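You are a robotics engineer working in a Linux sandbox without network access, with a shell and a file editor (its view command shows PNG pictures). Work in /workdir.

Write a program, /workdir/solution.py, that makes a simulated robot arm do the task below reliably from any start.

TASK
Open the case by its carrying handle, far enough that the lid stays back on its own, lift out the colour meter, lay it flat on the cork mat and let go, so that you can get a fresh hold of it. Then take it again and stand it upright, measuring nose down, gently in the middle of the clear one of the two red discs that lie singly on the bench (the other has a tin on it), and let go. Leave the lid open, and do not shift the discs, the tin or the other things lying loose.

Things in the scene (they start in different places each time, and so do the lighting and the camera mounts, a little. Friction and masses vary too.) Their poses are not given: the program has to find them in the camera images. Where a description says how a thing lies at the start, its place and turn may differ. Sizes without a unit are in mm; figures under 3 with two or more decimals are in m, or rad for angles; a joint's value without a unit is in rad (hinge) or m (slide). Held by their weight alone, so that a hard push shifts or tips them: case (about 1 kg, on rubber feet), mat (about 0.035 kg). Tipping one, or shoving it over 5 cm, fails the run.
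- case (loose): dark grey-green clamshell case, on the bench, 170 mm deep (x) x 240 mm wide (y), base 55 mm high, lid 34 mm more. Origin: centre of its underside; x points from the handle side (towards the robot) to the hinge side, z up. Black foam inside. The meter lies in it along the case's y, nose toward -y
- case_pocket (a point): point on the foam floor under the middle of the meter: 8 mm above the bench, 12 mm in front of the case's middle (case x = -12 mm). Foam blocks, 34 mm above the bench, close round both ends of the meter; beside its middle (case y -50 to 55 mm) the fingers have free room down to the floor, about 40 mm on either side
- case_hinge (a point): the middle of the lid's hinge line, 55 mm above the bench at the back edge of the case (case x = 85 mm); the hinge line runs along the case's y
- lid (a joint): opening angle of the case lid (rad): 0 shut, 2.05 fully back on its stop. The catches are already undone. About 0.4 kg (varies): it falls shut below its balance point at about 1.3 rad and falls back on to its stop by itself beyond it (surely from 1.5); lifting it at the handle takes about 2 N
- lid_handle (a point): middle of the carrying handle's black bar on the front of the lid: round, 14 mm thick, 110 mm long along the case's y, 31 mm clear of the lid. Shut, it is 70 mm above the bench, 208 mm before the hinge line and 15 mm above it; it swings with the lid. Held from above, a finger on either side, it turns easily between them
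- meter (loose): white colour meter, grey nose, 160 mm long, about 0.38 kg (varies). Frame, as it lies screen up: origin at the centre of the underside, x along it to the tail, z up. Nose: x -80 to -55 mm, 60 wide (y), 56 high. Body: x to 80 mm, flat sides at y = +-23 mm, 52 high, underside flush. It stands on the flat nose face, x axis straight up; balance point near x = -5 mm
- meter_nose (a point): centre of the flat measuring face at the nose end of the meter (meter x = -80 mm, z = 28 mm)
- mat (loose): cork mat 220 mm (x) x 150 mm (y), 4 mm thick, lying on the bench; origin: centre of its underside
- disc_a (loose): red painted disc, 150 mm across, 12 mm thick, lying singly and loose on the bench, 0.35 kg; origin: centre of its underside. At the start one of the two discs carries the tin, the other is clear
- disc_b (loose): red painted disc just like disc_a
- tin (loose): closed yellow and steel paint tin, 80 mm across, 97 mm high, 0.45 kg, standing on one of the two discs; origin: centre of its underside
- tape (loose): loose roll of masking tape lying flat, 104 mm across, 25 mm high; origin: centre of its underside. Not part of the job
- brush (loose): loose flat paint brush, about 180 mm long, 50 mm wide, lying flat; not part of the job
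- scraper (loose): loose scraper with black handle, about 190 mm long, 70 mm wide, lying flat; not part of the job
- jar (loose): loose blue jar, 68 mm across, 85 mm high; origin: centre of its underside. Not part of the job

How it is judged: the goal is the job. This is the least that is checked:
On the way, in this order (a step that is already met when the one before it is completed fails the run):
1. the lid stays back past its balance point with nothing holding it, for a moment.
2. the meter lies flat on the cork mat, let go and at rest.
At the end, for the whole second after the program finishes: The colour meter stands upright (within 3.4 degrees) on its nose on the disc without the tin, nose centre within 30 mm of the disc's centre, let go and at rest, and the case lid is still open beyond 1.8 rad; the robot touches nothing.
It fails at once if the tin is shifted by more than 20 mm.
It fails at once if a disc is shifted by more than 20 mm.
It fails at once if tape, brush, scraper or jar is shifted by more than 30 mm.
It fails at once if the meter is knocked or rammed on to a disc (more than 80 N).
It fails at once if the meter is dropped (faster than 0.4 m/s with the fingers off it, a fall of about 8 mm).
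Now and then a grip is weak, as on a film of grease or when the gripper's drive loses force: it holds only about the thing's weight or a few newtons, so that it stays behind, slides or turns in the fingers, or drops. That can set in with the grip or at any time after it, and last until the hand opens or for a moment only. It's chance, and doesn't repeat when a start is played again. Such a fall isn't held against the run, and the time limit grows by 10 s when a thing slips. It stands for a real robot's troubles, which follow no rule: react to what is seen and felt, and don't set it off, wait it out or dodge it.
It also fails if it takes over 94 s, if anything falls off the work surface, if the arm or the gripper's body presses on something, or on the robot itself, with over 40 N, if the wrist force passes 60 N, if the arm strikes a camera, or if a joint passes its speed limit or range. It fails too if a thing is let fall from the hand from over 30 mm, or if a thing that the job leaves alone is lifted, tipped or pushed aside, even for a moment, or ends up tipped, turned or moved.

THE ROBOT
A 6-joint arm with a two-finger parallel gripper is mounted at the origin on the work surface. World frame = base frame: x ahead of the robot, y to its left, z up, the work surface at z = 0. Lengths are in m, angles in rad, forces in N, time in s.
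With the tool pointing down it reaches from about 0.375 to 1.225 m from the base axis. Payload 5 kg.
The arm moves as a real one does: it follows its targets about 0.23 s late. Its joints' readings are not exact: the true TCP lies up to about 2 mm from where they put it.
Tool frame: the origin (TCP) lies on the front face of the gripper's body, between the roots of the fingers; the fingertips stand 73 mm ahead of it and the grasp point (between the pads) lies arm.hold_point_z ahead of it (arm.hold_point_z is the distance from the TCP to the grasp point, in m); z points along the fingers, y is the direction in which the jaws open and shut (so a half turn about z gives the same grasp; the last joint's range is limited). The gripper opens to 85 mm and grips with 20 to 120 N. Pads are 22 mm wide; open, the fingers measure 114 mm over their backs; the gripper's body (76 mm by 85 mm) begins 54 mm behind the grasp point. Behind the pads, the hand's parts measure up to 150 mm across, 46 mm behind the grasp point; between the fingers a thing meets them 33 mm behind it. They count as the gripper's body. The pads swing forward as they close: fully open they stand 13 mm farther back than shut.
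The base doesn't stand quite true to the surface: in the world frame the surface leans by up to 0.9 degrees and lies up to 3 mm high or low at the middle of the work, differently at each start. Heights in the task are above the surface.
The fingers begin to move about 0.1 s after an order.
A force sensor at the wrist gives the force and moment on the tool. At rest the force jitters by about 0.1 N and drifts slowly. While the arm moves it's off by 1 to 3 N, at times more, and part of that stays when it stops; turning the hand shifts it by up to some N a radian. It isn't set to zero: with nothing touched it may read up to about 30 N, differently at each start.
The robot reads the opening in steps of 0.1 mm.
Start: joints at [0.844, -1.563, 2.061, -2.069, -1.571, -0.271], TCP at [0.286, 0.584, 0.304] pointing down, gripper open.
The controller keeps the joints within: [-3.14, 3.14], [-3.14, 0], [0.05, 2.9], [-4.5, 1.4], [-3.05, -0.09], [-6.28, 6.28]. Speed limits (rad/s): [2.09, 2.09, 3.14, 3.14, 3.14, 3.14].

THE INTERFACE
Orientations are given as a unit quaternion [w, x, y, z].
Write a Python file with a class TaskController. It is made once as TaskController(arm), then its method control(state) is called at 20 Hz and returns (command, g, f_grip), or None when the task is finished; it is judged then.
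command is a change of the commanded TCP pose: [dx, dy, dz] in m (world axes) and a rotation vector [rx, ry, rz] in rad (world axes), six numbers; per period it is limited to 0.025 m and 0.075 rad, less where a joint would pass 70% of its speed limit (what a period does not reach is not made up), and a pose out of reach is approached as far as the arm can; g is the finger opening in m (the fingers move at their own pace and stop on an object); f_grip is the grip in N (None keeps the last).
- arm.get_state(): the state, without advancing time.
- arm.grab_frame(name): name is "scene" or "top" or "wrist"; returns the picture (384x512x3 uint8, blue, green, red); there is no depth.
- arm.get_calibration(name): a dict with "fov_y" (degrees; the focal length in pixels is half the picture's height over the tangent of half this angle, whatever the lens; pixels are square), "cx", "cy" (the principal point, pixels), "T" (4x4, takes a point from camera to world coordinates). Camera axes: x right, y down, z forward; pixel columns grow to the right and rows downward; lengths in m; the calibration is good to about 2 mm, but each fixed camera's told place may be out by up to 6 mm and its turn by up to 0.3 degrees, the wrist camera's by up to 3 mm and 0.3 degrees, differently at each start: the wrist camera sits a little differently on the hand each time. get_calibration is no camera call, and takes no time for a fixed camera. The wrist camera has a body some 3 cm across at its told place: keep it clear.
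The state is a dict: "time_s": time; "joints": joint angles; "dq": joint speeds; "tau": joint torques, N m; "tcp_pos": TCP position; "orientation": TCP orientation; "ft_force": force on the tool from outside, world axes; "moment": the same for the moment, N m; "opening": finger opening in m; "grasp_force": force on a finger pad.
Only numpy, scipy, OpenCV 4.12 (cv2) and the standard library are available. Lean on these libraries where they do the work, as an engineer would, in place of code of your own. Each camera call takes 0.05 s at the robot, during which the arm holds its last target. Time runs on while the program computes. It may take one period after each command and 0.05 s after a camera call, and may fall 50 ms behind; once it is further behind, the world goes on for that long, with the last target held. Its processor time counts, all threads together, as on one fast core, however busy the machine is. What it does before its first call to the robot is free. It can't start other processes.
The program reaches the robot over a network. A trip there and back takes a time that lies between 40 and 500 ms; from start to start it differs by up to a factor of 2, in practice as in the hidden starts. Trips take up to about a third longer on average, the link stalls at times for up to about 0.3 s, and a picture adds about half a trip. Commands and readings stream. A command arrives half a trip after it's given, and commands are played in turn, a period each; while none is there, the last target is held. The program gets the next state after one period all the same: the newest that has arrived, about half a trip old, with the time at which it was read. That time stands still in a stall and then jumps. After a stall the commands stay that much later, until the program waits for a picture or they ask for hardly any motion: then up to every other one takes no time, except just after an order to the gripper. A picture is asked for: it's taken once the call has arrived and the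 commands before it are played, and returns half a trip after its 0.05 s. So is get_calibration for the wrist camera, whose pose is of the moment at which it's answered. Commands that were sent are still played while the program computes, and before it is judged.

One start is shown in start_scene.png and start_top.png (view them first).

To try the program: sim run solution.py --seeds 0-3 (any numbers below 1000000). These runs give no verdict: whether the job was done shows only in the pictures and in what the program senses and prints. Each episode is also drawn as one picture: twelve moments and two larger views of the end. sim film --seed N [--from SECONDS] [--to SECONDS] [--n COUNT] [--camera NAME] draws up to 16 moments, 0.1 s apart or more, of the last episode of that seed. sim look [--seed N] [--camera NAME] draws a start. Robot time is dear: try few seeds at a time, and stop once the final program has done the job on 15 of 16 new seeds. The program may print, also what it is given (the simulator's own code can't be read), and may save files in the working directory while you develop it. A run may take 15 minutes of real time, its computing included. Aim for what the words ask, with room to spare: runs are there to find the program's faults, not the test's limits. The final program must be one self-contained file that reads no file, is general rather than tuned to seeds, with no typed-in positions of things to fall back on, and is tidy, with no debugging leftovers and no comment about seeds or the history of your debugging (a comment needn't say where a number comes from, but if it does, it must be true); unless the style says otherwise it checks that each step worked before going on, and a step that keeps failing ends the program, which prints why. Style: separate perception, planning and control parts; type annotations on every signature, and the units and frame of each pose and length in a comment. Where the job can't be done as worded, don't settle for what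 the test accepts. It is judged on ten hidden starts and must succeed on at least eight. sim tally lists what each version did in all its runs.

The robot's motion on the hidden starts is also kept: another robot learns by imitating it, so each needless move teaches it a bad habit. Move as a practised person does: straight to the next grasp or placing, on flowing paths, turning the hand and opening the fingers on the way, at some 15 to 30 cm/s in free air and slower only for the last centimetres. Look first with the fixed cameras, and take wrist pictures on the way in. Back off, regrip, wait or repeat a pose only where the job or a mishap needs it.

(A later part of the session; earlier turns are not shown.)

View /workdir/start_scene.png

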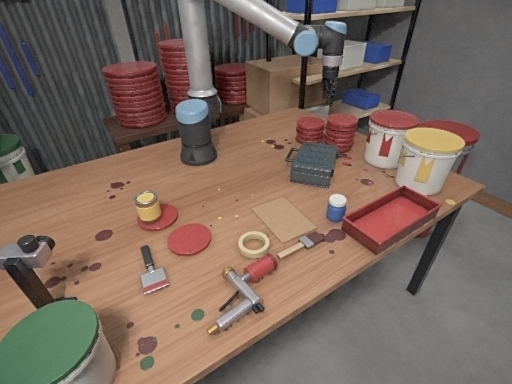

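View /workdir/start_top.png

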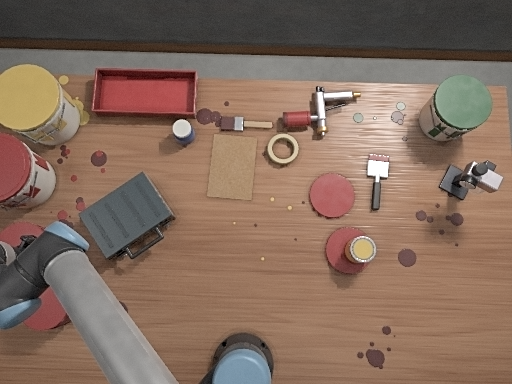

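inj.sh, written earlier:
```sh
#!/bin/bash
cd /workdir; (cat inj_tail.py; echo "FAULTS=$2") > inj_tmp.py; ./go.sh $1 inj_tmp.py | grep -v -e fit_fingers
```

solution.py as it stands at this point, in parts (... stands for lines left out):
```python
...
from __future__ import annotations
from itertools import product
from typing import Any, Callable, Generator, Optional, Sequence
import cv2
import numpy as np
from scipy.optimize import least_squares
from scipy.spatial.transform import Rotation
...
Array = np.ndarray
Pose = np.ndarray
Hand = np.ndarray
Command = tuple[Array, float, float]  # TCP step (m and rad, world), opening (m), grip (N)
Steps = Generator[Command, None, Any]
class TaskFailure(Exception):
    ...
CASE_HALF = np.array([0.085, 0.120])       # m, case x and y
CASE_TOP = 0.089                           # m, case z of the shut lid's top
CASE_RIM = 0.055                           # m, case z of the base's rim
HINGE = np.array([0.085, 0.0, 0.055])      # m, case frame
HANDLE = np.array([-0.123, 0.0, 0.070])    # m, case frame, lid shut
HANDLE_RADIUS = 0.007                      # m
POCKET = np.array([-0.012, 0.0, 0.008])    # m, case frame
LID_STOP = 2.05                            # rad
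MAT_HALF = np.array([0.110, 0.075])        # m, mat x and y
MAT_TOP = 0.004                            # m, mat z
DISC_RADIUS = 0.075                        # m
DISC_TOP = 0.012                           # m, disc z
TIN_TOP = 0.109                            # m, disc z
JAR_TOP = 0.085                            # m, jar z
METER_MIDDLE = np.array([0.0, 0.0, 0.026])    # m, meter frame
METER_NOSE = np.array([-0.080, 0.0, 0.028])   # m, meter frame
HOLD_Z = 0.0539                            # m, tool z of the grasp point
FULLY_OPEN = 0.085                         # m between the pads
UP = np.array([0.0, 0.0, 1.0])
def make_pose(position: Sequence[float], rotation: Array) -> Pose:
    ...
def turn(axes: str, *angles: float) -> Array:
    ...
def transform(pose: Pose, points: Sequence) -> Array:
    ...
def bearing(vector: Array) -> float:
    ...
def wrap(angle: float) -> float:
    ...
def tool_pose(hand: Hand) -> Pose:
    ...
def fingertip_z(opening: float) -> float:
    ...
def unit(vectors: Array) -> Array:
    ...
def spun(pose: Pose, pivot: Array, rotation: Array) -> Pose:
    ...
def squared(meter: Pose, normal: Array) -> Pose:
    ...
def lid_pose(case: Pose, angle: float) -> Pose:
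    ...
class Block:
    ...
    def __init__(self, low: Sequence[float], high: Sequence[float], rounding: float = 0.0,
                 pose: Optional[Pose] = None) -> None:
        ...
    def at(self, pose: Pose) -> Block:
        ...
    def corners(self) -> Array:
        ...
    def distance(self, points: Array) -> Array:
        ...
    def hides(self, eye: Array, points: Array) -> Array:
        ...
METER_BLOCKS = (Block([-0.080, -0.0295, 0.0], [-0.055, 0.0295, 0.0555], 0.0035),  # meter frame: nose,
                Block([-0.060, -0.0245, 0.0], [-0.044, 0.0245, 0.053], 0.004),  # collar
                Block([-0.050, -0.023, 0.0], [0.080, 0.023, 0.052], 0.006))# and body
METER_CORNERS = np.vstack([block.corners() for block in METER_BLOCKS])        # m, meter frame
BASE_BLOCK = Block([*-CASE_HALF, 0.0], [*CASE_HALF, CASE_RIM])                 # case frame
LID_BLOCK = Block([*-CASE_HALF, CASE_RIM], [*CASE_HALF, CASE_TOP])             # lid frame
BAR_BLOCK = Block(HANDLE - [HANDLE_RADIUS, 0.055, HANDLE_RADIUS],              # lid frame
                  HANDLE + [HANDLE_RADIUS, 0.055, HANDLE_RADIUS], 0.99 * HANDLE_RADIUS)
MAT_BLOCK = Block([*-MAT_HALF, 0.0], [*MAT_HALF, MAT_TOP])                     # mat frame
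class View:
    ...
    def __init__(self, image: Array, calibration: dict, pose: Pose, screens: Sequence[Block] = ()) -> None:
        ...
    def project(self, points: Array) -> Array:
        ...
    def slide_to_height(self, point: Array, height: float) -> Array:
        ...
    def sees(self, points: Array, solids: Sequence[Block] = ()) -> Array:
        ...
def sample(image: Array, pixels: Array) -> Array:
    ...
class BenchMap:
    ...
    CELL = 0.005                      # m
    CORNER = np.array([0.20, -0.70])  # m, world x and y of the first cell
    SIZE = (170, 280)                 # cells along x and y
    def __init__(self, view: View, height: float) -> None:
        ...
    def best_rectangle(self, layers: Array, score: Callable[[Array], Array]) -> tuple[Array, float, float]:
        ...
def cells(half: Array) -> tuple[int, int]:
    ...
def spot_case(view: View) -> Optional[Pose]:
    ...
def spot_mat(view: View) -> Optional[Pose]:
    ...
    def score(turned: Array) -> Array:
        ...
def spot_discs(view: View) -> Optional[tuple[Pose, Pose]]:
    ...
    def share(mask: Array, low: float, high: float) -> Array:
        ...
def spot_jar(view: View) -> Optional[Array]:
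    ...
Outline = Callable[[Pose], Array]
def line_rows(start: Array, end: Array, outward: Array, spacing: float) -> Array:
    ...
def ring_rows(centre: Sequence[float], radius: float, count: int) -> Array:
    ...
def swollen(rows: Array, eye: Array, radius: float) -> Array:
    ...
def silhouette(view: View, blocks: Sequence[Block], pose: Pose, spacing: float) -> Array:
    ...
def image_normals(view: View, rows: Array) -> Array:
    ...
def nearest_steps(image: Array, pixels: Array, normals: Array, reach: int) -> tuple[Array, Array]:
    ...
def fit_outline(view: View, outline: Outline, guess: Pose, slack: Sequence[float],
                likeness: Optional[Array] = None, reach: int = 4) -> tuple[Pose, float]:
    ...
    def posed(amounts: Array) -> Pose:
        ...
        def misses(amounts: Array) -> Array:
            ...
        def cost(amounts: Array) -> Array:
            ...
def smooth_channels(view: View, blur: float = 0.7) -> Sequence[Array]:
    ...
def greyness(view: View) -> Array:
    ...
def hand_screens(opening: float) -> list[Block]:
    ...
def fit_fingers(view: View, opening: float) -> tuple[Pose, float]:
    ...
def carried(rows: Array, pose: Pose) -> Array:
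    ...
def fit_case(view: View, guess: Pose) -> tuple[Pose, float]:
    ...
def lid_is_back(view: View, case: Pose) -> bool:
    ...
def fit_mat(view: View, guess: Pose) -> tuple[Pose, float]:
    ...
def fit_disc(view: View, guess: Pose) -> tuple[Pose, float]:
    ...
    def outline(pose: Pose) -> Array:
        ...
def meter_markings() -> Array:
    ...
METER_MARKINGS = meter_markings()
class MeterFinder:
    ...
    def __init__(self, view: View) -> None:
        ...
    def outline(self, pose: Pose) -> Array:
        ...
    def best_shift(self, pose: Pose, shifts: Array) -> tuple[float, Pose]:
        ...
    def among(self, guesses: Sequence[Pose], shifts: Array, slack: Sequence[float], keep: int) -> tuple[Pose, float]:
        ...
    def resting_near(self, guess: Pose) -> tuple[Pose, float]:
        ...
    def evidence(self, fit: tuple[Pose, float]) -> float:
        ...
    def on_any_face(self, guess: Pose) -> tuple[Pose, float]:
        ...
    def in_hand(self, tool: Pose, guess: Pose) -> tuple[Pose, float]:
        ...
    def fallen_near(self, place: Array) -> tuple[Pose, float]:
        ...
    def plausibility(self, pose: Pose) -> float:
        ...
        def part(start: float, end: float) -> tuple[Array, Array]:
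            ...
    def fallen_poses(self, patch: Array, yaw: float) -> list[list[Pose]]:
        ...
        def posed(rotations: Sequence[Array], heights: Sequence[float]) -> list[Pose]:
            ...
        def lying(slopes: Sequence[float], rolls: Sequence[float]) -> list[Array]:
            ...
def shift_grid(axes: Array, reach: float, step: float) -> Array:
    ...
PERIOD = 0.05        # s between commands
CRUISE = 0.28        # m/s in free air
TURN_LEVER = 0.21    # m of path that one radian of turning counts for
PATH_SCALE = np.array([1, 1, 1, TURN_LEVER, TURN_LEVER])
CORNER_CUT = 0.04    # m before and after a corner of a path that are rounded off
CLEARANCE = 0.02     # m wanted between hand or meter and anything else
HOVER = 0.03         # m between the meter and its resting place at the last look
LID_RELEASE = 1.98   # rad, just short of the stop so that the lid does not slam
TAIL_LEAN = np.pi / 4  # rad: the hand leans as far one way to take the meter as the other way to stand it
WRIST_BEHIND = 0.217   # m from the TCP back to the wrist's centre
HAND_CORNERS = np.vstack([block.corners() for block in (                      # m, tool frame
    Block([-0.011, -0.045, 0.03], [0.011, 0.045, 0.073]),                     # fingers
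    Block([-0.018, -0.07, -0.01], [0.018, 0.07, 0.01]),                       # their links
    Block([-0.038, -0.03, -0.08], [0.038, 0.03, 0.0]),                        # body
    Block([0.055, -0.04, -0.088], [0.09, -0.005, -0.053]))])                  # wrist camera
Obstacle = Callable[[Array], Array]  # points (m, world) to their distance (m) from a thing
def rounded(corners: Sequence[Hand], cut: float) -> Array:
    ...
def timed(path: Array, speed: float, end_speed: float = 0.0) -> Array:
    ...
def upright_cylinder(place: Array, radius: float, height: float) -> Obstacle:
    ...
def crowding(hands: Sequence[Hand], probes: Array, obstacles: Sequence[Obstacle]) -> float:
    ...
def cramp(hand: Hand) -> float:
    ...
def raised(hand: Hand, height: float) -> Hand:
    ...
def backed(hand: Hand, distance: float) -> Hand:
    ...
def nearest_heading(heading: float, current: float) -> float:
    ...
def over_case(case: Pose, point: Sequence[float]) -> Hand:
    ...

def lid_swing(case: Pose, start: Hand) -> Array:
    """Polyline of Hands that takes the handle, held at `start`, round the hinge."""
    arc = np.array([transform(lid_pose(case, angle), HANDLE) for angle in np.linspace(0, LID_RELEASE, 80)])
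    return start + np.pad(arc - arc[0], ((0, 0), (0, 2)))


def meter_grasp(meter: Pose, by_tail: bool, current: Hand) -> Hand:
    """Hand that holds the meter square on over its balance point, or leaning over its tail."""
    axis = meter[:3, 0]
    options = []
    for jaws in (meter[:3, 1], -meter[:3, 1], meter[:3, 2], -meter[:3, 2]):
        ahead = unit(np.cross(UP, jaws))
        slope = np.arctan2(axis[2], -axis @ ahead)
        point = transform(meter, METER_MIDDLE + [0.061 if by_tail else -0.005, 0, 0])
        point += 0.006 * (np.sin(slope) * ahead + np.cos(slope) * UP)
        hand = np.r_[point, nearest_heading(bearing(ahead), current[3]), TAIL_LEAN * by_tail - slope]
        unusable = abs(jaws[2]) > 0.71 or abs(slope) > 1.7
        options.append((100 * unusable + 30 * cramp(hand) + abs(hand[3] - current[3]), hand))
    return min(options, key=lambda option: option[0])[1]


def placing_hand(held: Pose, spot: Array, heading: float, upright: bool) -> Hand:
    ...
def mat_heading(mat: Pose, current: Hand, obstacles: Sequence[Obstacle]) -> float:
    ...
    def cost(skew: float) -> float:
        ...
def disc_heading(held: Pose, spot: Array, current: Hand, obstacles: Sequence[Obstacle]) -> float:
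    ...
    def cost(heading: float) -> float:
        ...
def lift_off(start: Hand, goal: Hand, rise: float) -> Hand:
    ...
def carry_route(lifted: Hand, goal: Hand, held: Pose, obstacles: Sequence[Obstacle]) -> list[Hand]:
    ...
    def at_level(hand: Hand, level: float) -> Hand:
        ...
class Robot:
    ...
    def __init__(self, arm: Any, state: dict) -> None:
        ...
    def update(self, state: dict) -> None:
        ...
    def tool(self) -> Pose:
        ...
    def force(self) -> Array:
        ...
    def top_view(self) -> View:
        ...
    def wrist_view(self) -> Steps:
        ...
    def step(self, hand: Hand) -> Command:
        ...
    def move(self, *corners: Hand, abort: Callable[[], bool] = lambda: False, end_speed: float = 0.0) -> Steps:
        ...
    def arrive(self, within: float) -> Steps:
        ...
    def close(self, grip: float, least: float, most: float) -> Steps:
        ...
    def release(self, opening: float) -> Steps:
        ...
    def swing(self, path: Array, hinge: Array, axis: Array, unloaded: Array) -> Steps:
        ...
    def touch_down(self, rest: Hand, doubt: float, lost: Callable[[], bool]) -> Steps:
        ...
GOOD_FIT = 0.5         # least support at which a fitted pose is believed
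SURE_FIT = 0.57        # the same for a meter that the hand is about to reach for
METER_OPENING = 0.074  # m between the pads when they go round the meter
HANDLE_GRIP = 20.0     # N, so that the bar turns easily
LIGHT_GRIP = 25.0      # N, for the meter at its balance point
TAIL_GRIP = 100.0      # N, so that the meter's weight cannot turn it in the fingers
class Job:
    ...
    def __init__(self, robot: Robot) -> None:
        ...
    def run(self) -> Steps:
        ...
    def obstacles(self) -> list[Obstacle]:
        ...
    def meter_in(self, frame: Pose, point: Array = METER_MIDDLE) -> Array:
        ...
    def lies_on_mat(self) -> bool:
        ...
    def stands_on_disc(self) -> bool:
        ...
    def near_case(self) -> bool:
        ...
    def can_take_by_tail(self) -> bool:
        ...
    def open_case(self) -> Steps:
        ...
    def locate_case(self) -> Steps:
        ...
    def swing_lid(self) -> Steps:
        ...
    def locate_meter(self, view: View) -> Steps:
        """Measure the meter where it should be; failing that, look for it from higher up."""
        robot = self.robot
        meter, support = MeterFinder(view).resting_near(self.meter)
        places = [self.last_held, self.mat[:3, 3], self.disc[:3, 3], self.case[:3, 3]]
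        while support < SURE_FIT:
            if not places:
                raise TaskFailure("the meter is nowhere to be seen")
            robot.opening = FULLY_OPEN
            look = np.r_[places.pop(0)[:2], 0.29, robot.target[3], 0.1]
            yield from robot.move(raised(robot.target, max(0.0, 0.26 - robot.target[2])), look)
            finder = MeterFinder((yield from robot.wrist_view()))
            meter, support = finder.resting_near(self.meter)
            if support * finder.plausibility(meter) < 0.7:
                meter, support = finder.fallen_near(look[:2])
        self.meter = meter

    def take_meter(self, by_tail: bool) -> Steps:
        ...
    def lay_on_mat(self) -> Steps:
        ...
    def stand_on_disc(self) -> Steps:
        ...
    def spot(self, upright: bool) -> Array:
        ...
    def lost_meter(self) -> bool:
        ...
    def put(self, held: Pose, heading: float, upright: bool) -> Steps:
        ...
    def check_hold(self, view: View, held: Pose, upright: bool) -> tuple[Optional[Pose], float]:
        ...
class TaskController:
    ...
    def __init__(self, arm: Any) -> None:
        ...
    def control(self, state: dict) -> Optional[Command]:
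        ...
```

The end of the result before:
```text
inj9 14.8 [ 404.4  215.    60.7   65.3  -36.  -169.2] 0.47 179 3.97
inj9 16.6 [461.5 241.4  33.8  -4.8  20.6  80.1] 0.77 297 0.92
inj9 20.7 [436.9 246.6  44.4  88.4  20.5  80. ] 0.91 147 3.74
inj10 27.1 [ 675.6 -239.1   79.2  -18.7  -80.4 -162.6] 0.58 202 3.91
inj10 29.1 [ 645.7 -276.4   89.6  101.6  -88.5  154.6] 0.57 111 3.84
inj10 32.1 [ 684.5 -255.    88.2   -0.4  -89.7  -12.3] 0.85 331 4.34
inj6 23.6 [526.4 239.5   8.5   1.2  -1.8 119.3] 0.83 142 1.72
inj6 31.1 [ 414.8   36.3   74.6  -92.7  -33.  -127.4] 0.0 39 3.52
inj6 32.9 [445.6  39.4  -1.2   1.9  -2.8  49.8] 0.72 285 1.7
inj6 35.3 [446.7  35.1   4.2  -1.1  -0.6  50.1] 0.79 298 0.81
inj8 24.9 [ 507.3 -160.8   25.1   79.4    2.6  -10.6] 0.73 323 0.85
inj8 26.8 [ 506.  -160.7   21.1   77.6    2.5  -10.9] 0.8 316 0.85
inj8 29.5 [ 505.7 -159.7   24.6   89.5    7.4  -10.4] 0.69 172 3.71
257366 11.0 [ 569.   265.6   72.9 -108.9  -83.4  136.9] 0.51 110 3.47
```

```bash
cd /workdir; python3 - <<'E'
exec(open('ed.py').read())
rep("def meter_grasp",'''def search_hand(place: Array, heading: float) -> Hand:
    """Hand from which the wrist camera overlooks a place (m, world x and y), aslant if the arm has room."""
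    aslant = np.r_[place - 0.12 * np.array([np.cos(heading), np.sin(heading)]), 0.27, heading, 0.55]
    return aslant if cramp(aslant) == 0 else np.r_[place, 0.29, heading, 0.1]


def meter_grasp''')
rep('''            look = np.r_[places.pop(0)[:2], 0.29, robot.target[3], 0.1]
            yield from robot.move(raised(robot.target, max(0.0, 0.26 - robot.target[2])), look)''','''            place = places.pop(0)[:2]
            yield from robot.move(raised(robot.target, max(0.0, 0.28 - robot.target[2])),
                                  search_hand(place, robot.target[3]))''')
rep("np.sin(heading)]), 0.27,","np.sin(heading)]), 0.29,")
rep("fallen_near(look[:2])","fallen_near(place)")
save()
E
./inj.sh 9 "[(2,19,7,.055)]"; sed -n '/^# Planning/,$p' solution.py; awk 'length>120{print FILENAME": "FNR}' solution.py
```

```text
seed 9: ran (49.01 s, 5.98 s of it while the program computed)
  peaks (forces smoothed over 0.04 s; joint_speed as a share of its limit): {'wrist_N': 13.5, 'joint_speed': 0.4}
  printed:
    /workdir/data/r_568278.pkl
       3.4 fit_case [473.9 341.7  -2.4  -0.1  -0.1  10.6] 0.89
    5.0-5.4 close True dF 6 open 13.1 gf 21
    5.4-8.2 swing True dF 13 
    8.2-8.5 release None dF 5 
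       10.4 resting_near [464.3 338.3   8.9   0.4  -0.1 100.2] 0.71
    11.6-12.3 close True dF 7 open 45.8 gf 25
    INJECT 13.2167
       14.8 resting_near [479.7 325.1  13.2   0.4   0.2 104. ] 0.34
       17.1 resting_near [463.6 340.7   2.6   0.3  -0.1 100.2] 0.27
       17.1 fallen_near [427.  267.6  34.5  22.3   3.1  62.1] 0.63
       21.3 resting_near [427.8 264.   34.2  22.6   3.5  61.1] 0.38
       23.9 resting_near [427.7 267.4  35.8  22.2   3.3  62.7] 0.52
       23.9 fallen_near [462.4 251.4  58.  -88.1  21.9  65.8] 0.77
    29.1-29.7 close True dF 13 open 59.2 gf 27
       32.1 in_hand [-1.4  8.6  2.8 -0.  -0.  -0.1] 0.61
       32.1 fit_mat [462.9  16.1   0.7  -0.    0.1   1.3] 1.00
    32.6-35.2 touch_down True dF 9 landed +3.2 mm vs predicted, doubt 12
    35.2-35.5 release None dF 5 
       37.2 resting_near [461.5  47.8  34.4  90.5   0.6  -0.1] 0.64
    38.2-38.8 close True dF 10 open 50.6 gf 103
       41.8 in_hand [-5.4 -2.6  0.7 -0.  -0.  -0.2] 0.57
       41.8 fit_disc [ 477.9 -352.3    0.9    0.     0.     0. ] 0.88
    42.2-45.9 touch_down True dF 8 landed -3.1 mm vs predicted, doubt 12
    45.9-46.2 release None dF 4 
       47.4 resting_near [ 491.3 -318.1   87.8  156.7  -89.8  -65.4] 0.80
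    nose on disc [13.9  6.5  6.8] tilt 0.2
    Done: the meter stands on the clear disc and the lid is open.
seed 9 drawn, picture: /workdir/pics/film_24_9.png
1 run
# Planning
# ======================================================================================

PERIOD = 0.05        # s between commands
CRUISE = 0.28        # m/s in free air
TURN_LEVER = 0.21    # m of path that one radian of turning counts for
PATH_SCALE = np.array([1, 1, 1, TURN_LEVER, TURN_LEVER])
CORNER_CUT = 0.04    # m before and after a corner of a path that are rounded off
CLEARANCE = 0.02     # m wanted between hand or meter and anything else
HOVER = 0.03         # m between the meter and its resting place at the last look
LID_RELEASE = 1.98   # rad, just short of the stop so that the lid does not slam
TAIL_LEAN = np.pi / 4  # rad: the hand leans as far one way to take the meter as the other way to stand it
WRIST_BEHIND = 0.217   # m from the TCP back to the wrist's centre
HAND_CORNERS = np.vstack([block.corners() for block in (                      # m, tool frame
    Block([-0.011, -0.045, 0.03], [0.011, 0.045, 0.073]),                     # fingers
    Block([-0.018, -0.07, -0.01], [0.018, 0.07, 0.01]),                       # their links
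    Block([-0.038, -0.03, -0.08], [0.038, 0.03, 0.0]),                        # body
    Block([0.055, -0.04, -0.088], [0.09, -0.005, -0.053]))])                  # wrist camera

Obstacle = Callable[[Array], Array]  # points (m, world) to their distance (m) from a thing


def rounded(corners: Sequence[Hand], cut: float) -> Array:
    """Polyline through Hands whose corners are rounded off over up to `cut` (m) on either side."""
    corners = np.array(corners)
    lengths = np.maximum(np.linalg.norm(np.diff(corners, axis=0) * PATH_SCALE, axis=1), 1e-9)
    room = np.full(len(lengths), 0.5)
    room[[0, -1]] = 0.7
    share = np.minimum(cut / lengths, room)
    t = np.linspace(0, 1, 25)[:, None]
    pieces = [corners[:1]]
    for i in range(1, len(corners) - 1):
        back, ahead = share[i - 1] * (corners[i - 1] - corners[i]), share[i] * (corners[i + 1] - corners[i])
        pieces.append(corners[i] + (1 - t) ** 2 * back + t ** 2 * ahead)
    return np.vstack(pieces + [corners[-1:]])


def timed(path: Array, speed: float, end_speed: float = 0.0) -> Array:
    """One Hand per period along a polyline, easing up to `speed` and down to `end_speed` (m/s)."""
    speed_up, slow_down = 0.6, 0.4  # m/s^2
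    along = np.r_[0, np.cumsum(np.linalg.norm(np.diff(path, axis=0) * PATH_SCALE, axis=1))]
    if along[-1] < 1e-5:
        return path[-1:]
    s = np.linspace(0, along[-1], 400)
    v = np.minimum(speed, np.sqrt(np.minimum(2 * speed_up * s, end_speed ** 2 + 2 * slow_down * s[::-1])))
    t = np.r_[0, np.cumsum(2 * np.diff(s) / (v[1:] + v[:-1]))]
    stops = np.interp(np.linspace(0, t[-1], int(np.ceil(t[-1] / PERIOD)) + 1)[1:], t, s)
    return np.column_stack([np.interp(stops, along, column) for column in path.T])


def upright_cylinder(place: Array, radius: float, height: float) -> Obstacle:
    """A round thing standing on the bench at `place` (world x and y); all in m."""
    return lambda points: np.hypot(np.maximum(np.linalg.norm(points[:, :2] - place, axis=1) - radius, 0),
                                   np.maximum(points[:, 2] - height, 0))


def crowding(hands: Sequence[Hand], probes: Array, obstacles: Sequence[Obstacle]) -> float:
    """How far (m, summed over the Hands) probe points (m, tool frame) cut into the wanted clearance."""
    points = np.vstack([transform(tool_pose(hand), probes) for hand in hands])
    gaps = np.min([obstacle(points) for obstacle in obstacles], axis=0).reshape(len(hands), -1).min(1)
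    return float(np.maximum(CLEARANCE - gaps, 0).sum())


def cramp(hand: Hand) -> float:
    """How far (m) the wrist is inside the radius below which the arm has to fold up tightly."""
    return max(0.0, 0.43 - float(np.linalg.norm(transform(tool_pose(hand), [0, 0, -WRIST_BEHIND])[:2])))


def raised(hand: Hand, height: float) -> Hand:
    """The Hand moved up by `height` (m)."""
    return hand + [0, 0, height, 0, 0]


def backed(hand: Hand, distance: float) -> Hand:
    """The Hand drawn back along its fingers by `distance` (m)."""
    return hand - np.r_[distance * tool_pose(hand)[:3, 2], 0, 0]


def nearest_heading(heading: float, current: float) -> float:
    """The heading (rad), in whole turns as near the current one as the last joint's range allows."""
    return min((h for h in wrap(heading) + 2 * np.pi * np.arange(-1, 2) if abs(h) < 5.0),
               key=lambda h: abs(h - current))


def over_case(case: Pose, point: Sequence[float]) -> Hand:
    """Hand pointing down at a point (m, case frame), jaws across handle and meter, camera on the nose side."""
    return np.r_[transform(case, point), bearing(case[:, 0]) - np.pi / 2, 0.0]


def lid_swing(case: Pose, start: Hand) -> Array:
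    """Polyline of Hands that takes the handle, held at `start`, round the hinge."""
    arc = np.array([transform(lid_pose(case, angle), HANDLE) for angle in np.linspace(0, LID_RELEASE, 80)])
    return start + np.pad(arc - arc[0], ((0, 0), (0, 2)))


def search_hand(place: Array, heading: float) -> Hand:
    """Hand from which the wrist camera overlooks a place (m, world x and y), aslant if the arm has room."""
    aslant = np.r_[place - 0.12 * np.array([np.cos(heading), np.sin(heading)]), 0.29, heading, 0.55]
    return aslant if cramp(aslant) == 0 else np.r_[place, 0.29, heading, 0.1]


def meter_grasp(meter: Pose, by_tail: bool, current: Hand) -> Hand:
    """Hand that holds the meter square on over its balance point, or leaning over its tail."""
    axis = meter[:3, 0]
    options = []
    for jaws in (meter[:3, 1], -meter[:3, 1], meter[:3, 2], -meter[:3, 2]):
        ahead = unit(np.cross(UP, jaws))
        slope = np.arctan2(axis[2], -axis @ ahead)
        point = transform(meter, METER_MIDDLE + [0.061 if by_tail else -0.005, 0, 0])
        point += 0.006 * (np.sin(slope) * ahead + np.cos(slope) * UP)
        hand = np.r_[point, nearest_heading(bearing(ahead), current[3]), TAIL_LEAN * by_tail - slope]
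        unusable = abs(jaws[2]) > 0.71 or abs(slope) > 1.7
        options.append((100 * unusable + 30 * cramp(hand) + abs(hand[3] - current[3]), hand))
    return min(options, key=lambda option: option[0])[1]


def placing_hand(held: Pose, spot: Array, heading: float, upright: bool) -> Hand:
    """Hand that rests the meter (`held`: its pose in the tool frame) on a spot (m, world)."""
    axis = tool_pose(np.zeros(5))[:3, :3] @ held[:3, 0]
    pitch = wrap(np.arctan2(axis[2], -axis[0]) - (np.pi / 2 if upright else 0.0))
    hand = np.array([0, 0, 0, heading, np.clip(pitch, -1.1, 0.95)])
    meter = tool_pose(hand) @ held
    hand[:2] = (spot - transform(meter, METER_NOSE if upright else METER_MIDDLE))[:2]
    hand[2] = spot[2] - transform(meter, METER_CORNERS)[:, 2].min()
    return hand


def mat_heading(mat: Pose, current: Hand, obstacles: Sequence[Obstacle]) -> float:
    """Heading (rad) that lays the meter along the mat, nose to the robot, with room for the second grasp."""
    def cost(skew: float) -> float:
        grasp = meter_grasp(mat @ make_pose([0, 0, MAT_TOP], turn("z", skew)), True, current)
        return abs(skew) + 30 * crowding([grasp, backed(grasp, 0.05)], HAND_CORNERS, obstacles)

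    return nearest_heading(bearing(-mat[:, 0]) + min(np.linspace(-0.3, 0.3, 7), key=cost), current[3])


def disc_heading(held: Pose, spot: Array, current: Hand, obstacles: Sequence[Obstacle]) -> float:
    """Heading (rad) for standing the meter on a spot (m, world): the least turn that leaves the arm room."""
    def cost(heading: float) -> float:
        hand = placing_hand(held, spot, heading, True)
        return abs(heading - current[3]) + 30 * cramp(hand) + 100 * crowding([hand], HAND_CORNERS, obstacles)

    return min((h for h in current[3] + np.linspace(-2.5, 2.5, 51) if abs(h) < 5.0), key=cost)


def lift_off(start: Hand, goal: Hand, rise: float) -> Hand:
    """Hand to which the meter is first lifted, by at least `rise` (m).

    A meter that is to be turned upright starts to turn at once and goes high enough to hang
    clear of the bench, should it swing down in the fingers.
    """
    if abs(goal[4] - start[4]) < 0.8:
        return raised(start, rise)
    return raised(start + (goal - start) * [0.1, 0.1, 0, 0.2, 0.4], max(rise, 0.145))


def carry_route(lifted: Hand, goal: Hand, held: Pose, obstacles: Sequence[Obstacle]) -> list[Hand]:
    """Corners of a short, low and clear route for the meter (`held`: its pose in the tool frame)."""
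    along_body = [METER_CORNERS * [scale, 1, 1] for scale in (1.0, 0.33)]
    probes = np.vstack([HAND_CORNERS, transform(held, np.vstack(along_body))])

    def at_level(hand: Hand, level: float) -> Hand:
        return raised(hand, level - transform(tool_pose(hand), probes)[:, 2].min())

    aside = np.r_[unit(np.cross(UP, goal[:3] - lifted[:3])), 0, 0]
    routes = [[lifted, at_level(lifted + share * (goal - lifted) + offset * aside, level), goal]
              for share, offset, level in product((0.5, 0.75), (0, -0.05, 0.05, -0.12, 0.12), (0.07, 0.1, 0.15, 0.2))]
    routes.sort(key=lambda route: np.linalg.norm(np.diff(route, axis=0)[:, :3], axis=1).sum())
    best = (np.inf, routes[0])
    for route in routes:
        hands = np.vstack([np.linspace(route[0], route[1], 8), np.linspace(route[1], route[2], 8)])
        best = min(best, (crowding(hands[1:-1], probes, obstacles), route), key=lambda trial: trial[0])
        if best[0] == 0:
            break
    return best[1]


# ======================================================================================
# Control
# ======================================================================================

class Robot:
    """Streams planned motions to the arm and reads its senses. Motions yield one command a period."""

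    def __init__(self, arm: Any, state: dict) -> None:
        self.arm = arm
        self.state = state
        self.fresh = True             # False while the link stalls
        self.pads_loaded_at = 0.0     # s, when the pads last felt something
        self.commanded = self.tool()  # TCP pose last asked for, world
        self.target = np.r_[transform(self.commanded, [0, 0, HOLD_Z]), bearing(self.commanded[:, 0]), 0.0]
        self.opening = FULLY_OPEN     # m, ordered
        self.grip = 20.0              # N, ordered
        self.lens = arm.get_calibration("wrist")
        self.mount = np.linalg.inv(self.commanded) @ self.lens["T"]  # wrist camera in the tool frame

    def update(self, state: dict) -> None:
        """Take in the newest state."""
        self.fresh = state["time_s"] > self.state["time_s"]
        self.state = state
        if state["grasp_force"] > 0.3:
            self.pads_loaded_at = state["time_s"]

    def tool(self) -> Pose:
        """Measured TCP pose, world."""
        rotation = Rotation.from_quat(self.state["orientation"], scalar_first=True)
        return make_pose(self.state["tcp_pos"], rotation.as_matrix())

    def force(self) -> Array:
        """Wrist force reading (N, world); only changes of it mean anything."""
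        return np.array(self.state["ft_force"])

    def top_view(self) -> View:
        """A fresh picture from the top camera."""
        calibration = self.arm.get_calibration("top")
        return View(self.arm.grab_frame("top"), calibration, calibration["T"])

    def wrist_view(self) -> Steps:
        """Let the arm arrive and return a fresh picture from the wrist camera.

        Whenever the wide-open fingers show clearly, the camera's sideways place is trued against them.
        """
        yield from self.arrive(0.002)
        image = self.arm.grab_frame("wrist")
        self.update(self.arm.get_state())
        tool, opening = self.tool(), self.state["opening"]
        if opening > FULLY_OPEN - 0.001:
            seen, support = fit_fingers(View(image, self.lens, self.mount), opening)
            if support > 0.85:
                self.mount[1, 3] -= seen[1, 3]
        return View(image, self.lens, tool @ self.mount, [block.at(tool) for block in hand_screens(opening)])

    def step(self, hand: Hand) -> Command:
        """The command that moves the target to `hand`."""
        pose = tool_pose(hand)
        spin = Rotation.from_matrix(pose[:3, :3] @ self.commanded[:3, :3].T).as_rotvec()
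        change = np.r_[pose[:3, 3] - self.commanded[:3, 3], spin]
        self.target, self.commanded = np.array(hand), pose
        return change, self.opening, self.grip

    def move(self, *corners: Hand, abort: Callable[[], bool] = lambda: False, end_speed: float = 0.0) -> Steps:
        """Flow through the corners; returns False if `abort` cut the motion short."""
        for hand in timed(rounded([self.target, *corners], CORNER_CUT), CRUISE, end_speed):
            if abort():
                return False
            yield self.step(hand)
        return True

    def arrive(self, within: float) -> Steps:
        """Hold the target until the arm is `within` (m) of it, making up for any motion that it dropped."""
        for period in range(40):
            error = self.tool() - self.commanded
            if np.linalg.norm(error[:3, 3]) + 0.1 * np.linalg.norm(error[:3, :3]) < within:
                return
            if period == 20 and np.abs(self.state["dq"]).max() < 0.005:
< truncated lines 289-342 >
        yield from self.move(raised(rest, doubt + 0.008), raised(rest, doubt), end_speed=creep,
                             abort=lambda: lost() or self.force()[2] - hanging > 8.0)
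        readings = [hanging + 2.0] * 12  # N; set high at first, as the sensor is noisy until the arm has slowed
        while not lost() and self.target[2] > rest[2] - doubt - 0.008:
            level = np.median(readings[-12:]) + felt
            if self.force()[2] > level:
                yield self.step(raised(self.target, min(self.tool()[2, 3] - self.commanded[2, 3], 0.02)))
                yield self.step(self.target)
                if self.force()[2] > level:
                    return not lost()
            if self.fresh:
                readings.append(self.force()[2])
            yield self.step(raised(self.target, -creep * PERIOD if self.fresh else 0.0))
        return False


# ======================================================================================
# The task
# ======================================================================================

GOOD_FIT = 0.5         # least support at which a fitted pose is believed
SURE_FIT = 0.57        # the same for a meter that the hand is about to reach for
METER_OPENING = 0.074  # m between the pads when they go round the meter
HANDLE_GRIP = 20.0     # N, so that the bar turns easily
LIGHT_GRIP = 25.0      # N, for the meter at its balance point
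TAIL_GRIP = 100.0      # N, so that the meter's weight cannot turn it in the fingers


class Job:
    """The steps of the task, each checked, and what is known of the scene (all poses: world)."""

    def __init__(self, robot: Robot) -> None:
        self.robot = robot
        for _ in range(3):
            view = robot.top_view()
            found = {"case": spot_case(view), "mat": spot_mat(view), "two discs": spot_discs(view)}
            missing = [name for name, pose in found.items() if pose is None]
            if not missing:
                break
        else:
            raise TaskFailure("the top camera does not show the " + " or the ".join(missing))
        self.case, self.mat, (self.disc, self.tin_disc) = found.values()
        self.jar = spot_jar(view)
        self.meter = np.eye(4)             # where it last came to rest; set once the case is open
        self.last_held = self.case[:3, 3]  # m, world: where to look first if it is not there
        self.laid = False                  # whether the meter has been seen lying free on the mat

    def run(self) -> Steps:
        """The whole task. After a mishap it carries on from wherever the meter is found."""
        yield from self.robot.wrist_view()  # trues the wrist camera before setting off
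        yield from self.open_case()
        for _ in range(8):
            if self.laid and self.can_take_by_tail():
                yield from self.stand_on_disc()
            else:
                yield from self.lay_on_mat()
            yield from self.locate_meter((yield from self.robot.wrist_view()))
            self.laid = self.laid or self.lies_on_mat()
            if self.laid and self.stands_on_disc():
                if not lid_is_back(self.robot.top_view(), self.case):
                    raise TaskFailure("the meter stands on the disc, but the lid no longer looks open")
                return
        raise TaskFailure("the meter keeps slipping or landing in the wrong place")

    def obstacles(self) -> list[Obstacle]:
        """The tall things near the work."""
        lid = lid_pose(self.case, LID_STOP)
        things = [BASE_BLOCK.at(self.case).distance, LID_BLOCK.at(lid).distance, BAR_BLOCK.at(lid).distance,
                  upright_cylinder(self.tin_disc[:2, 3], DISC_RADIUS, TIN_TOP)]
        return things if self.jar is None else things + [upright_cylinder(self.jar, 0.04, JAR_TOP)]

    def meter_in(self, frame: Pose, point: Array = METER_MIDDLE) -> Array:
        """A point of the meter (m, meter frame) in another thing's frame."""
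        return transform(np.linalg.inv(frame) @ self.meter, point)

    def lies_on_mat(self) -> bool:
        """Whether the meter lies level with its middle well inside the mat."""
        return abs(self.meter[2, 0]) < 0.1 and bool((np.abs(self.meter_in(self.mat)[:2]) < 0.035).all())

    def stands_on_disc(self) -> bool:
        """Whether the meter stands on its nose in the middle of the clear disc."""
        return self.meter[2, 0] > 0.99 and np.linalg.norm(self.meter_in(self.disc, METER_NOSE)[:2]) < 0.02

    def near_case(self) -> bool:
        """Whether the meter is in the case, on it or right beside it."""
        return bool((np.abs(self.meter_in(self.case)[:2]) < CASE_HALF + 0.04).all())

    def can_take_by_tail(self) -> bool:
        """Whether there is room for the leaning grasp, with the wrist on the side away from the base."""
        grasp = meter_grasp(self.meter, True, self.robot.target)
        wrist_outward = np.cos(grasp[3] - bearing(grasp)) < 0.3 or grasp[4] < 0
        return wrist_outward and not self.near_case() and crowding([grasp], HAND_CORNERS, self.obstacles()) < CLEARANCE

    def open_case(self) -> Steps:
        """Swing the lid back, see that it stays there, and find the meter in its pocket."""
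        robot = self.robot
        for _ in range(4):
            yield from self.locate_case()
            if (yield from self.swing_lid()):
                robot.opening = METER_OPENING
                clear = raised(robot.target, 0.045)
                look = over_case(self.case, POCKET + [0, 0, 0.15])
                yield from robot.move(clear, np.r_[(clear[:2] + look[:2]) / 2, clear[2] - 0.01, look[3:]], look)
                view = yield from robot.wrist_view()
                if lid_is_back(view, self.case):
                    self.meter = self.case @ make_pose(POCKET, turn("z", np.pi / 2))
                    return (yield from self.locate_meter(view))
            else:
                yield from robot.move(raised(robot.target, 0.05))
        raise TaskFailure("the lid does not stay open")

    def locate_case(self) -> Steps:
        """Measure the shut case from above, on the way to its handle."""
        robot = self.robot
        robot.opening = FULLY_OPEN
        for height in (0.23, 0.28):
            yield from robot.move(over_case(self.case, [-0.1, 0.03, height]))
            case, support = fit_case((yield from robot.wrist_view()), self.case)
            if support > GOOD_FIT:
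                self.case = case
                return
        raise TaskFailure("the wrist camera does not find the shut case")

    def swing_lid(self) -> Steps:
        """Take the handle, carry it back and let go; returns whether it got past the balance point."""
        robot = self.robot
        grasp = over_case(self.case, HANDLE + [0, 0, 0.002])
        hinge = transform(self.case, HINGE)
        robot.opening = 0.03  # leaves the inner finger as much room to the lid as to the bar
        yield from robot.move(raised(grasp, 0.08), grasp)
        yield from robot.arrive(0.003)
        unloaded = robot.force()
        if (yield from robot.close(HANDLE_GRIP, 0.009, 0.018)):
            yield from robot.swing(lid_swing(self.case, grasp), hinge, self.case[:3, 1], unloaded)
        yield from robot.release(0.03)
        return (robot.target[:3] - hinge) @ self.case[:3, 0] > -0.04

    def locate_meter(self, view: View) -> Steps:
        """Measure the meter where it should be; failing that, look for it from higher up."""
        robot = self.robot
        meter, support = MeterFinder(view).resting_near(self.meter)
        places = [self.last_held, self.mat[:3, 3], self.disc[:3, 3], self.case[:3, 3]]
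        while support < SURE_FIT:
            if not places:
                raise TaskFailure("the meter is nowhere to be seen")
            robot.opening = FULLY_OPEN
            place = places.pop(0)[:2]
            yield from robot.move(raised(robot.target, max(0.0, 0.28 - robot.target[2])),
                                  search_hand(place, robot.target[3]))
            finder = MeterFinder((yield from robot.wrist_view()))
            meter, support = finder.resting_near(self.meter)
            if support * finder.plausibility(meter) < 0.7:
                meter, support = finder.fallen_near(place)
        self.meter = meter

    def take_meter(self, by_tail: bool) -> Steps:
        """Grasp the meter; returns its pose in the tool frame, or None with the hand drawn back."""
        robot = self.robot
        grasp = meter_grasp(self.meter, by_tail, robot.target)
        robot.opening = METER_OPENING
        if np.linalg.norm((grasp - robot.target) * PATH_SCALE) > 0.16:
            look = raised(backed(grasp, 0.06), 0.05)
            yield from robot.move(np.r_[look[:2], max(look[2], robot.target[2] - 0.06), look[3:]], look)
            meter, support = MeterFinder((yield from robot.wrist_view())).on_any_face(self.meter)
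            if support <= SURE_FIT:
                return None
            self.meter = meter
            grasp = meter_grasp(self.meter, by_tail, robot.target)
        unloaded = robot.force()
        free = yield from robot.move(backed(grasp, 0.045), grasp,
                                     abort=lambda: np.linalg.norm(robot.force() - unloaded) > 12.0)
        if free and (yield from robot.close(TAIL_GRIP if by_tail else LIGHT_GRIP, 0.04, 0.062)):
            # The pads have squared and centred it between them.
            held = squared(np.linalg.inv(robot.tool()) @ self.meter, np.array([0.0, 1.0, 0.0]))
            held[1, 3] -= transform(held, METER_MIDDLE)[1]
            return held
        if free:
            yield from robot.release(METER_OPENING)
        yield from robot.move(backed(grasp, 0.1))
        return None

    def lay_on_mat(self) -> Steps:
        """Carry the meter to the mat, let go, and lean the hand over toward the second grasp."""
        robot = self.robot
        held = yield from self.take_meter(by_tail=self.meter[2, 0] > 0.7)
        if held is not None and (yield from self.put(held, mat_heading(self.mat, robot.target, self.obstacles()), False)):
            look = backed(meter_grasp(self.meter, True, robot.target), 0.05)
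            yield from robot.move(raised(robot.target + 0.25 * (look - robot.target), 0.025), look)

    def stand_on_disc(self) -> Steps:
        """Take the meter by its tail, turn it nose down on to the disc, let go and draw back."""
        robot = self.robot
        held = yield from self.take_meter(by_tail=True)
        if held is not None:
            heading = disc_heading(held, self.spot(True), robot.target, self.obstacles())
            if (yield from self.put(held, heading, True)):
                yield from robot.move(backed(robot.target, 0.07))

    def spot(self, upright: bool) -> Array:
        """Middle (m, world) of the top of the disc, or of the mat."""
        return transform(self.disc, DISC_TOP * UP) if upright else transform(self.mat, MAT_TOP * UP)

    def lost_meter(self) -> bool:
        """Whether the fingers have closed further than the meter would let them, or have stopped feeling it."""
        state = self.robot.state
        return state["opening"] < 0.04 or state["time_s"] - self.robot.pads_loaded_at > 0.12

    def put(self, held: Pose, heading: float, upright: bool) -> Steps:
        """Carry the held meter to the disc or the mat, set it down and open; returns False after a mishap."""
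        robot = self.robot
        hover = raised(placing_hand(held, self.spot(upright), heading, upright), HOVER)
        lowest = transform(self.meter, METER_CORNERS)[:, 2].min()
        rise = 0.035 + (max(0.0, self.case[2, 3] + CASE_RIM - lowest) if self.near_case() else 0.0)
        route = carry_route(lift_off(robot.target, hover, rise), hover, held, self.obstacles())
        yield from robot.move(*route, abort=self.lost_meter)
        for attempt in range(5):
            if self.lost_meter():
                self.last_held = transform(robot.tool() @ held, METER_MIDDLE)
                robot.opening = FULLY_OPEN
                yield from robot.move(raised(robot.target, 0.07))
                return False
            seen, doubt = self.check_hold((yield from robot.wrist_view()), held, upright)
            yield robot.step(robot.target)  # brings the readings up to date
            if self.lost_meter() or (seen is None and attempt == 0):
                continue
            held = held if seen is None else seen
            rest = placing_hand(held, self.spot(upright), heading, upright)
            if abs(rest[4] - robot.target[4]) > 0.1 and attempt < 2:
                hover = raised(rest, HOVER)
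                yield from robot.move(raised((robot.target + hover) / 2, 0.015), hover, abort=self.lost_meter)
            elif (yield from robot.touch_down(rest, doubt, self.lost_meter)):
                self.meter = robot.tool() @ held
                self.last_held = transform(self.meter, METER_MIDDLE)
                yield from robot.release(METER_OPENING)
                return True
        raise TaskFailure("the meter meets nothing where it should come to rest")

    def check_hold(self, view: View, held: Pose, upright: bool) -> tuple[Optional[Pose], float]:
        """Measure the meter in the hand and the disc or mat below it.

        Returns the meter's pose in the tool frame, if it was made out, and the doubt (m) in its landing height.
        """
        tool = self.robot.tool()
        meter, meter_support = MeterFinder(view).in_hand(tool, tool @ held)
        view.screens += [Block(block.low - 0.003, block.high + 0.003).at(meter) for block in METER_BLOCKS]
        place, place_support = fit_disc(view, self.disc) if upright else fit_mat(view, self.mat)
        if place_support > GOOD_FIT:
            self.disc, self.mat = (place, self.mat) if upright else (self.disc, place)
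        if meter_support <= GOOD_FIT:
            return None, 0.03
        screen_shows = (view.eye - meter[:3, 3]) @ meter[:3, 2] > 0.08
        sharp = screen_shows and min(meter_support, place_support) > 0.6
        return np.linalg.inv(tool) @ meter, 0.0055 if sharp else 0.012


class TaskController:
    """Runs the job, one command per call."""

    def __init__(self, arm: Any) -> None:
        self.arm = arm
        self.robot: Optional[Robot] = None
        self.steps: Optional[Steps] = None

    def control(self, state: dict) -> Optional[Command]:
        """The next command, or None when the job is done or has been given up."""
        try:
            if self.robot is None:
                self.robot = Robot(self.arm, state)
                self.steps = Job(self.robot).run()
            self.robot.update(state)
            return next(self.steps)
        except StopIteration:
            print("Done: the meter stands on the clear disc and the lid is open.")
        except TaskFailure as failure:
            print(f"Giving up: {failure}.")
        return None
solution.py: 1138
```

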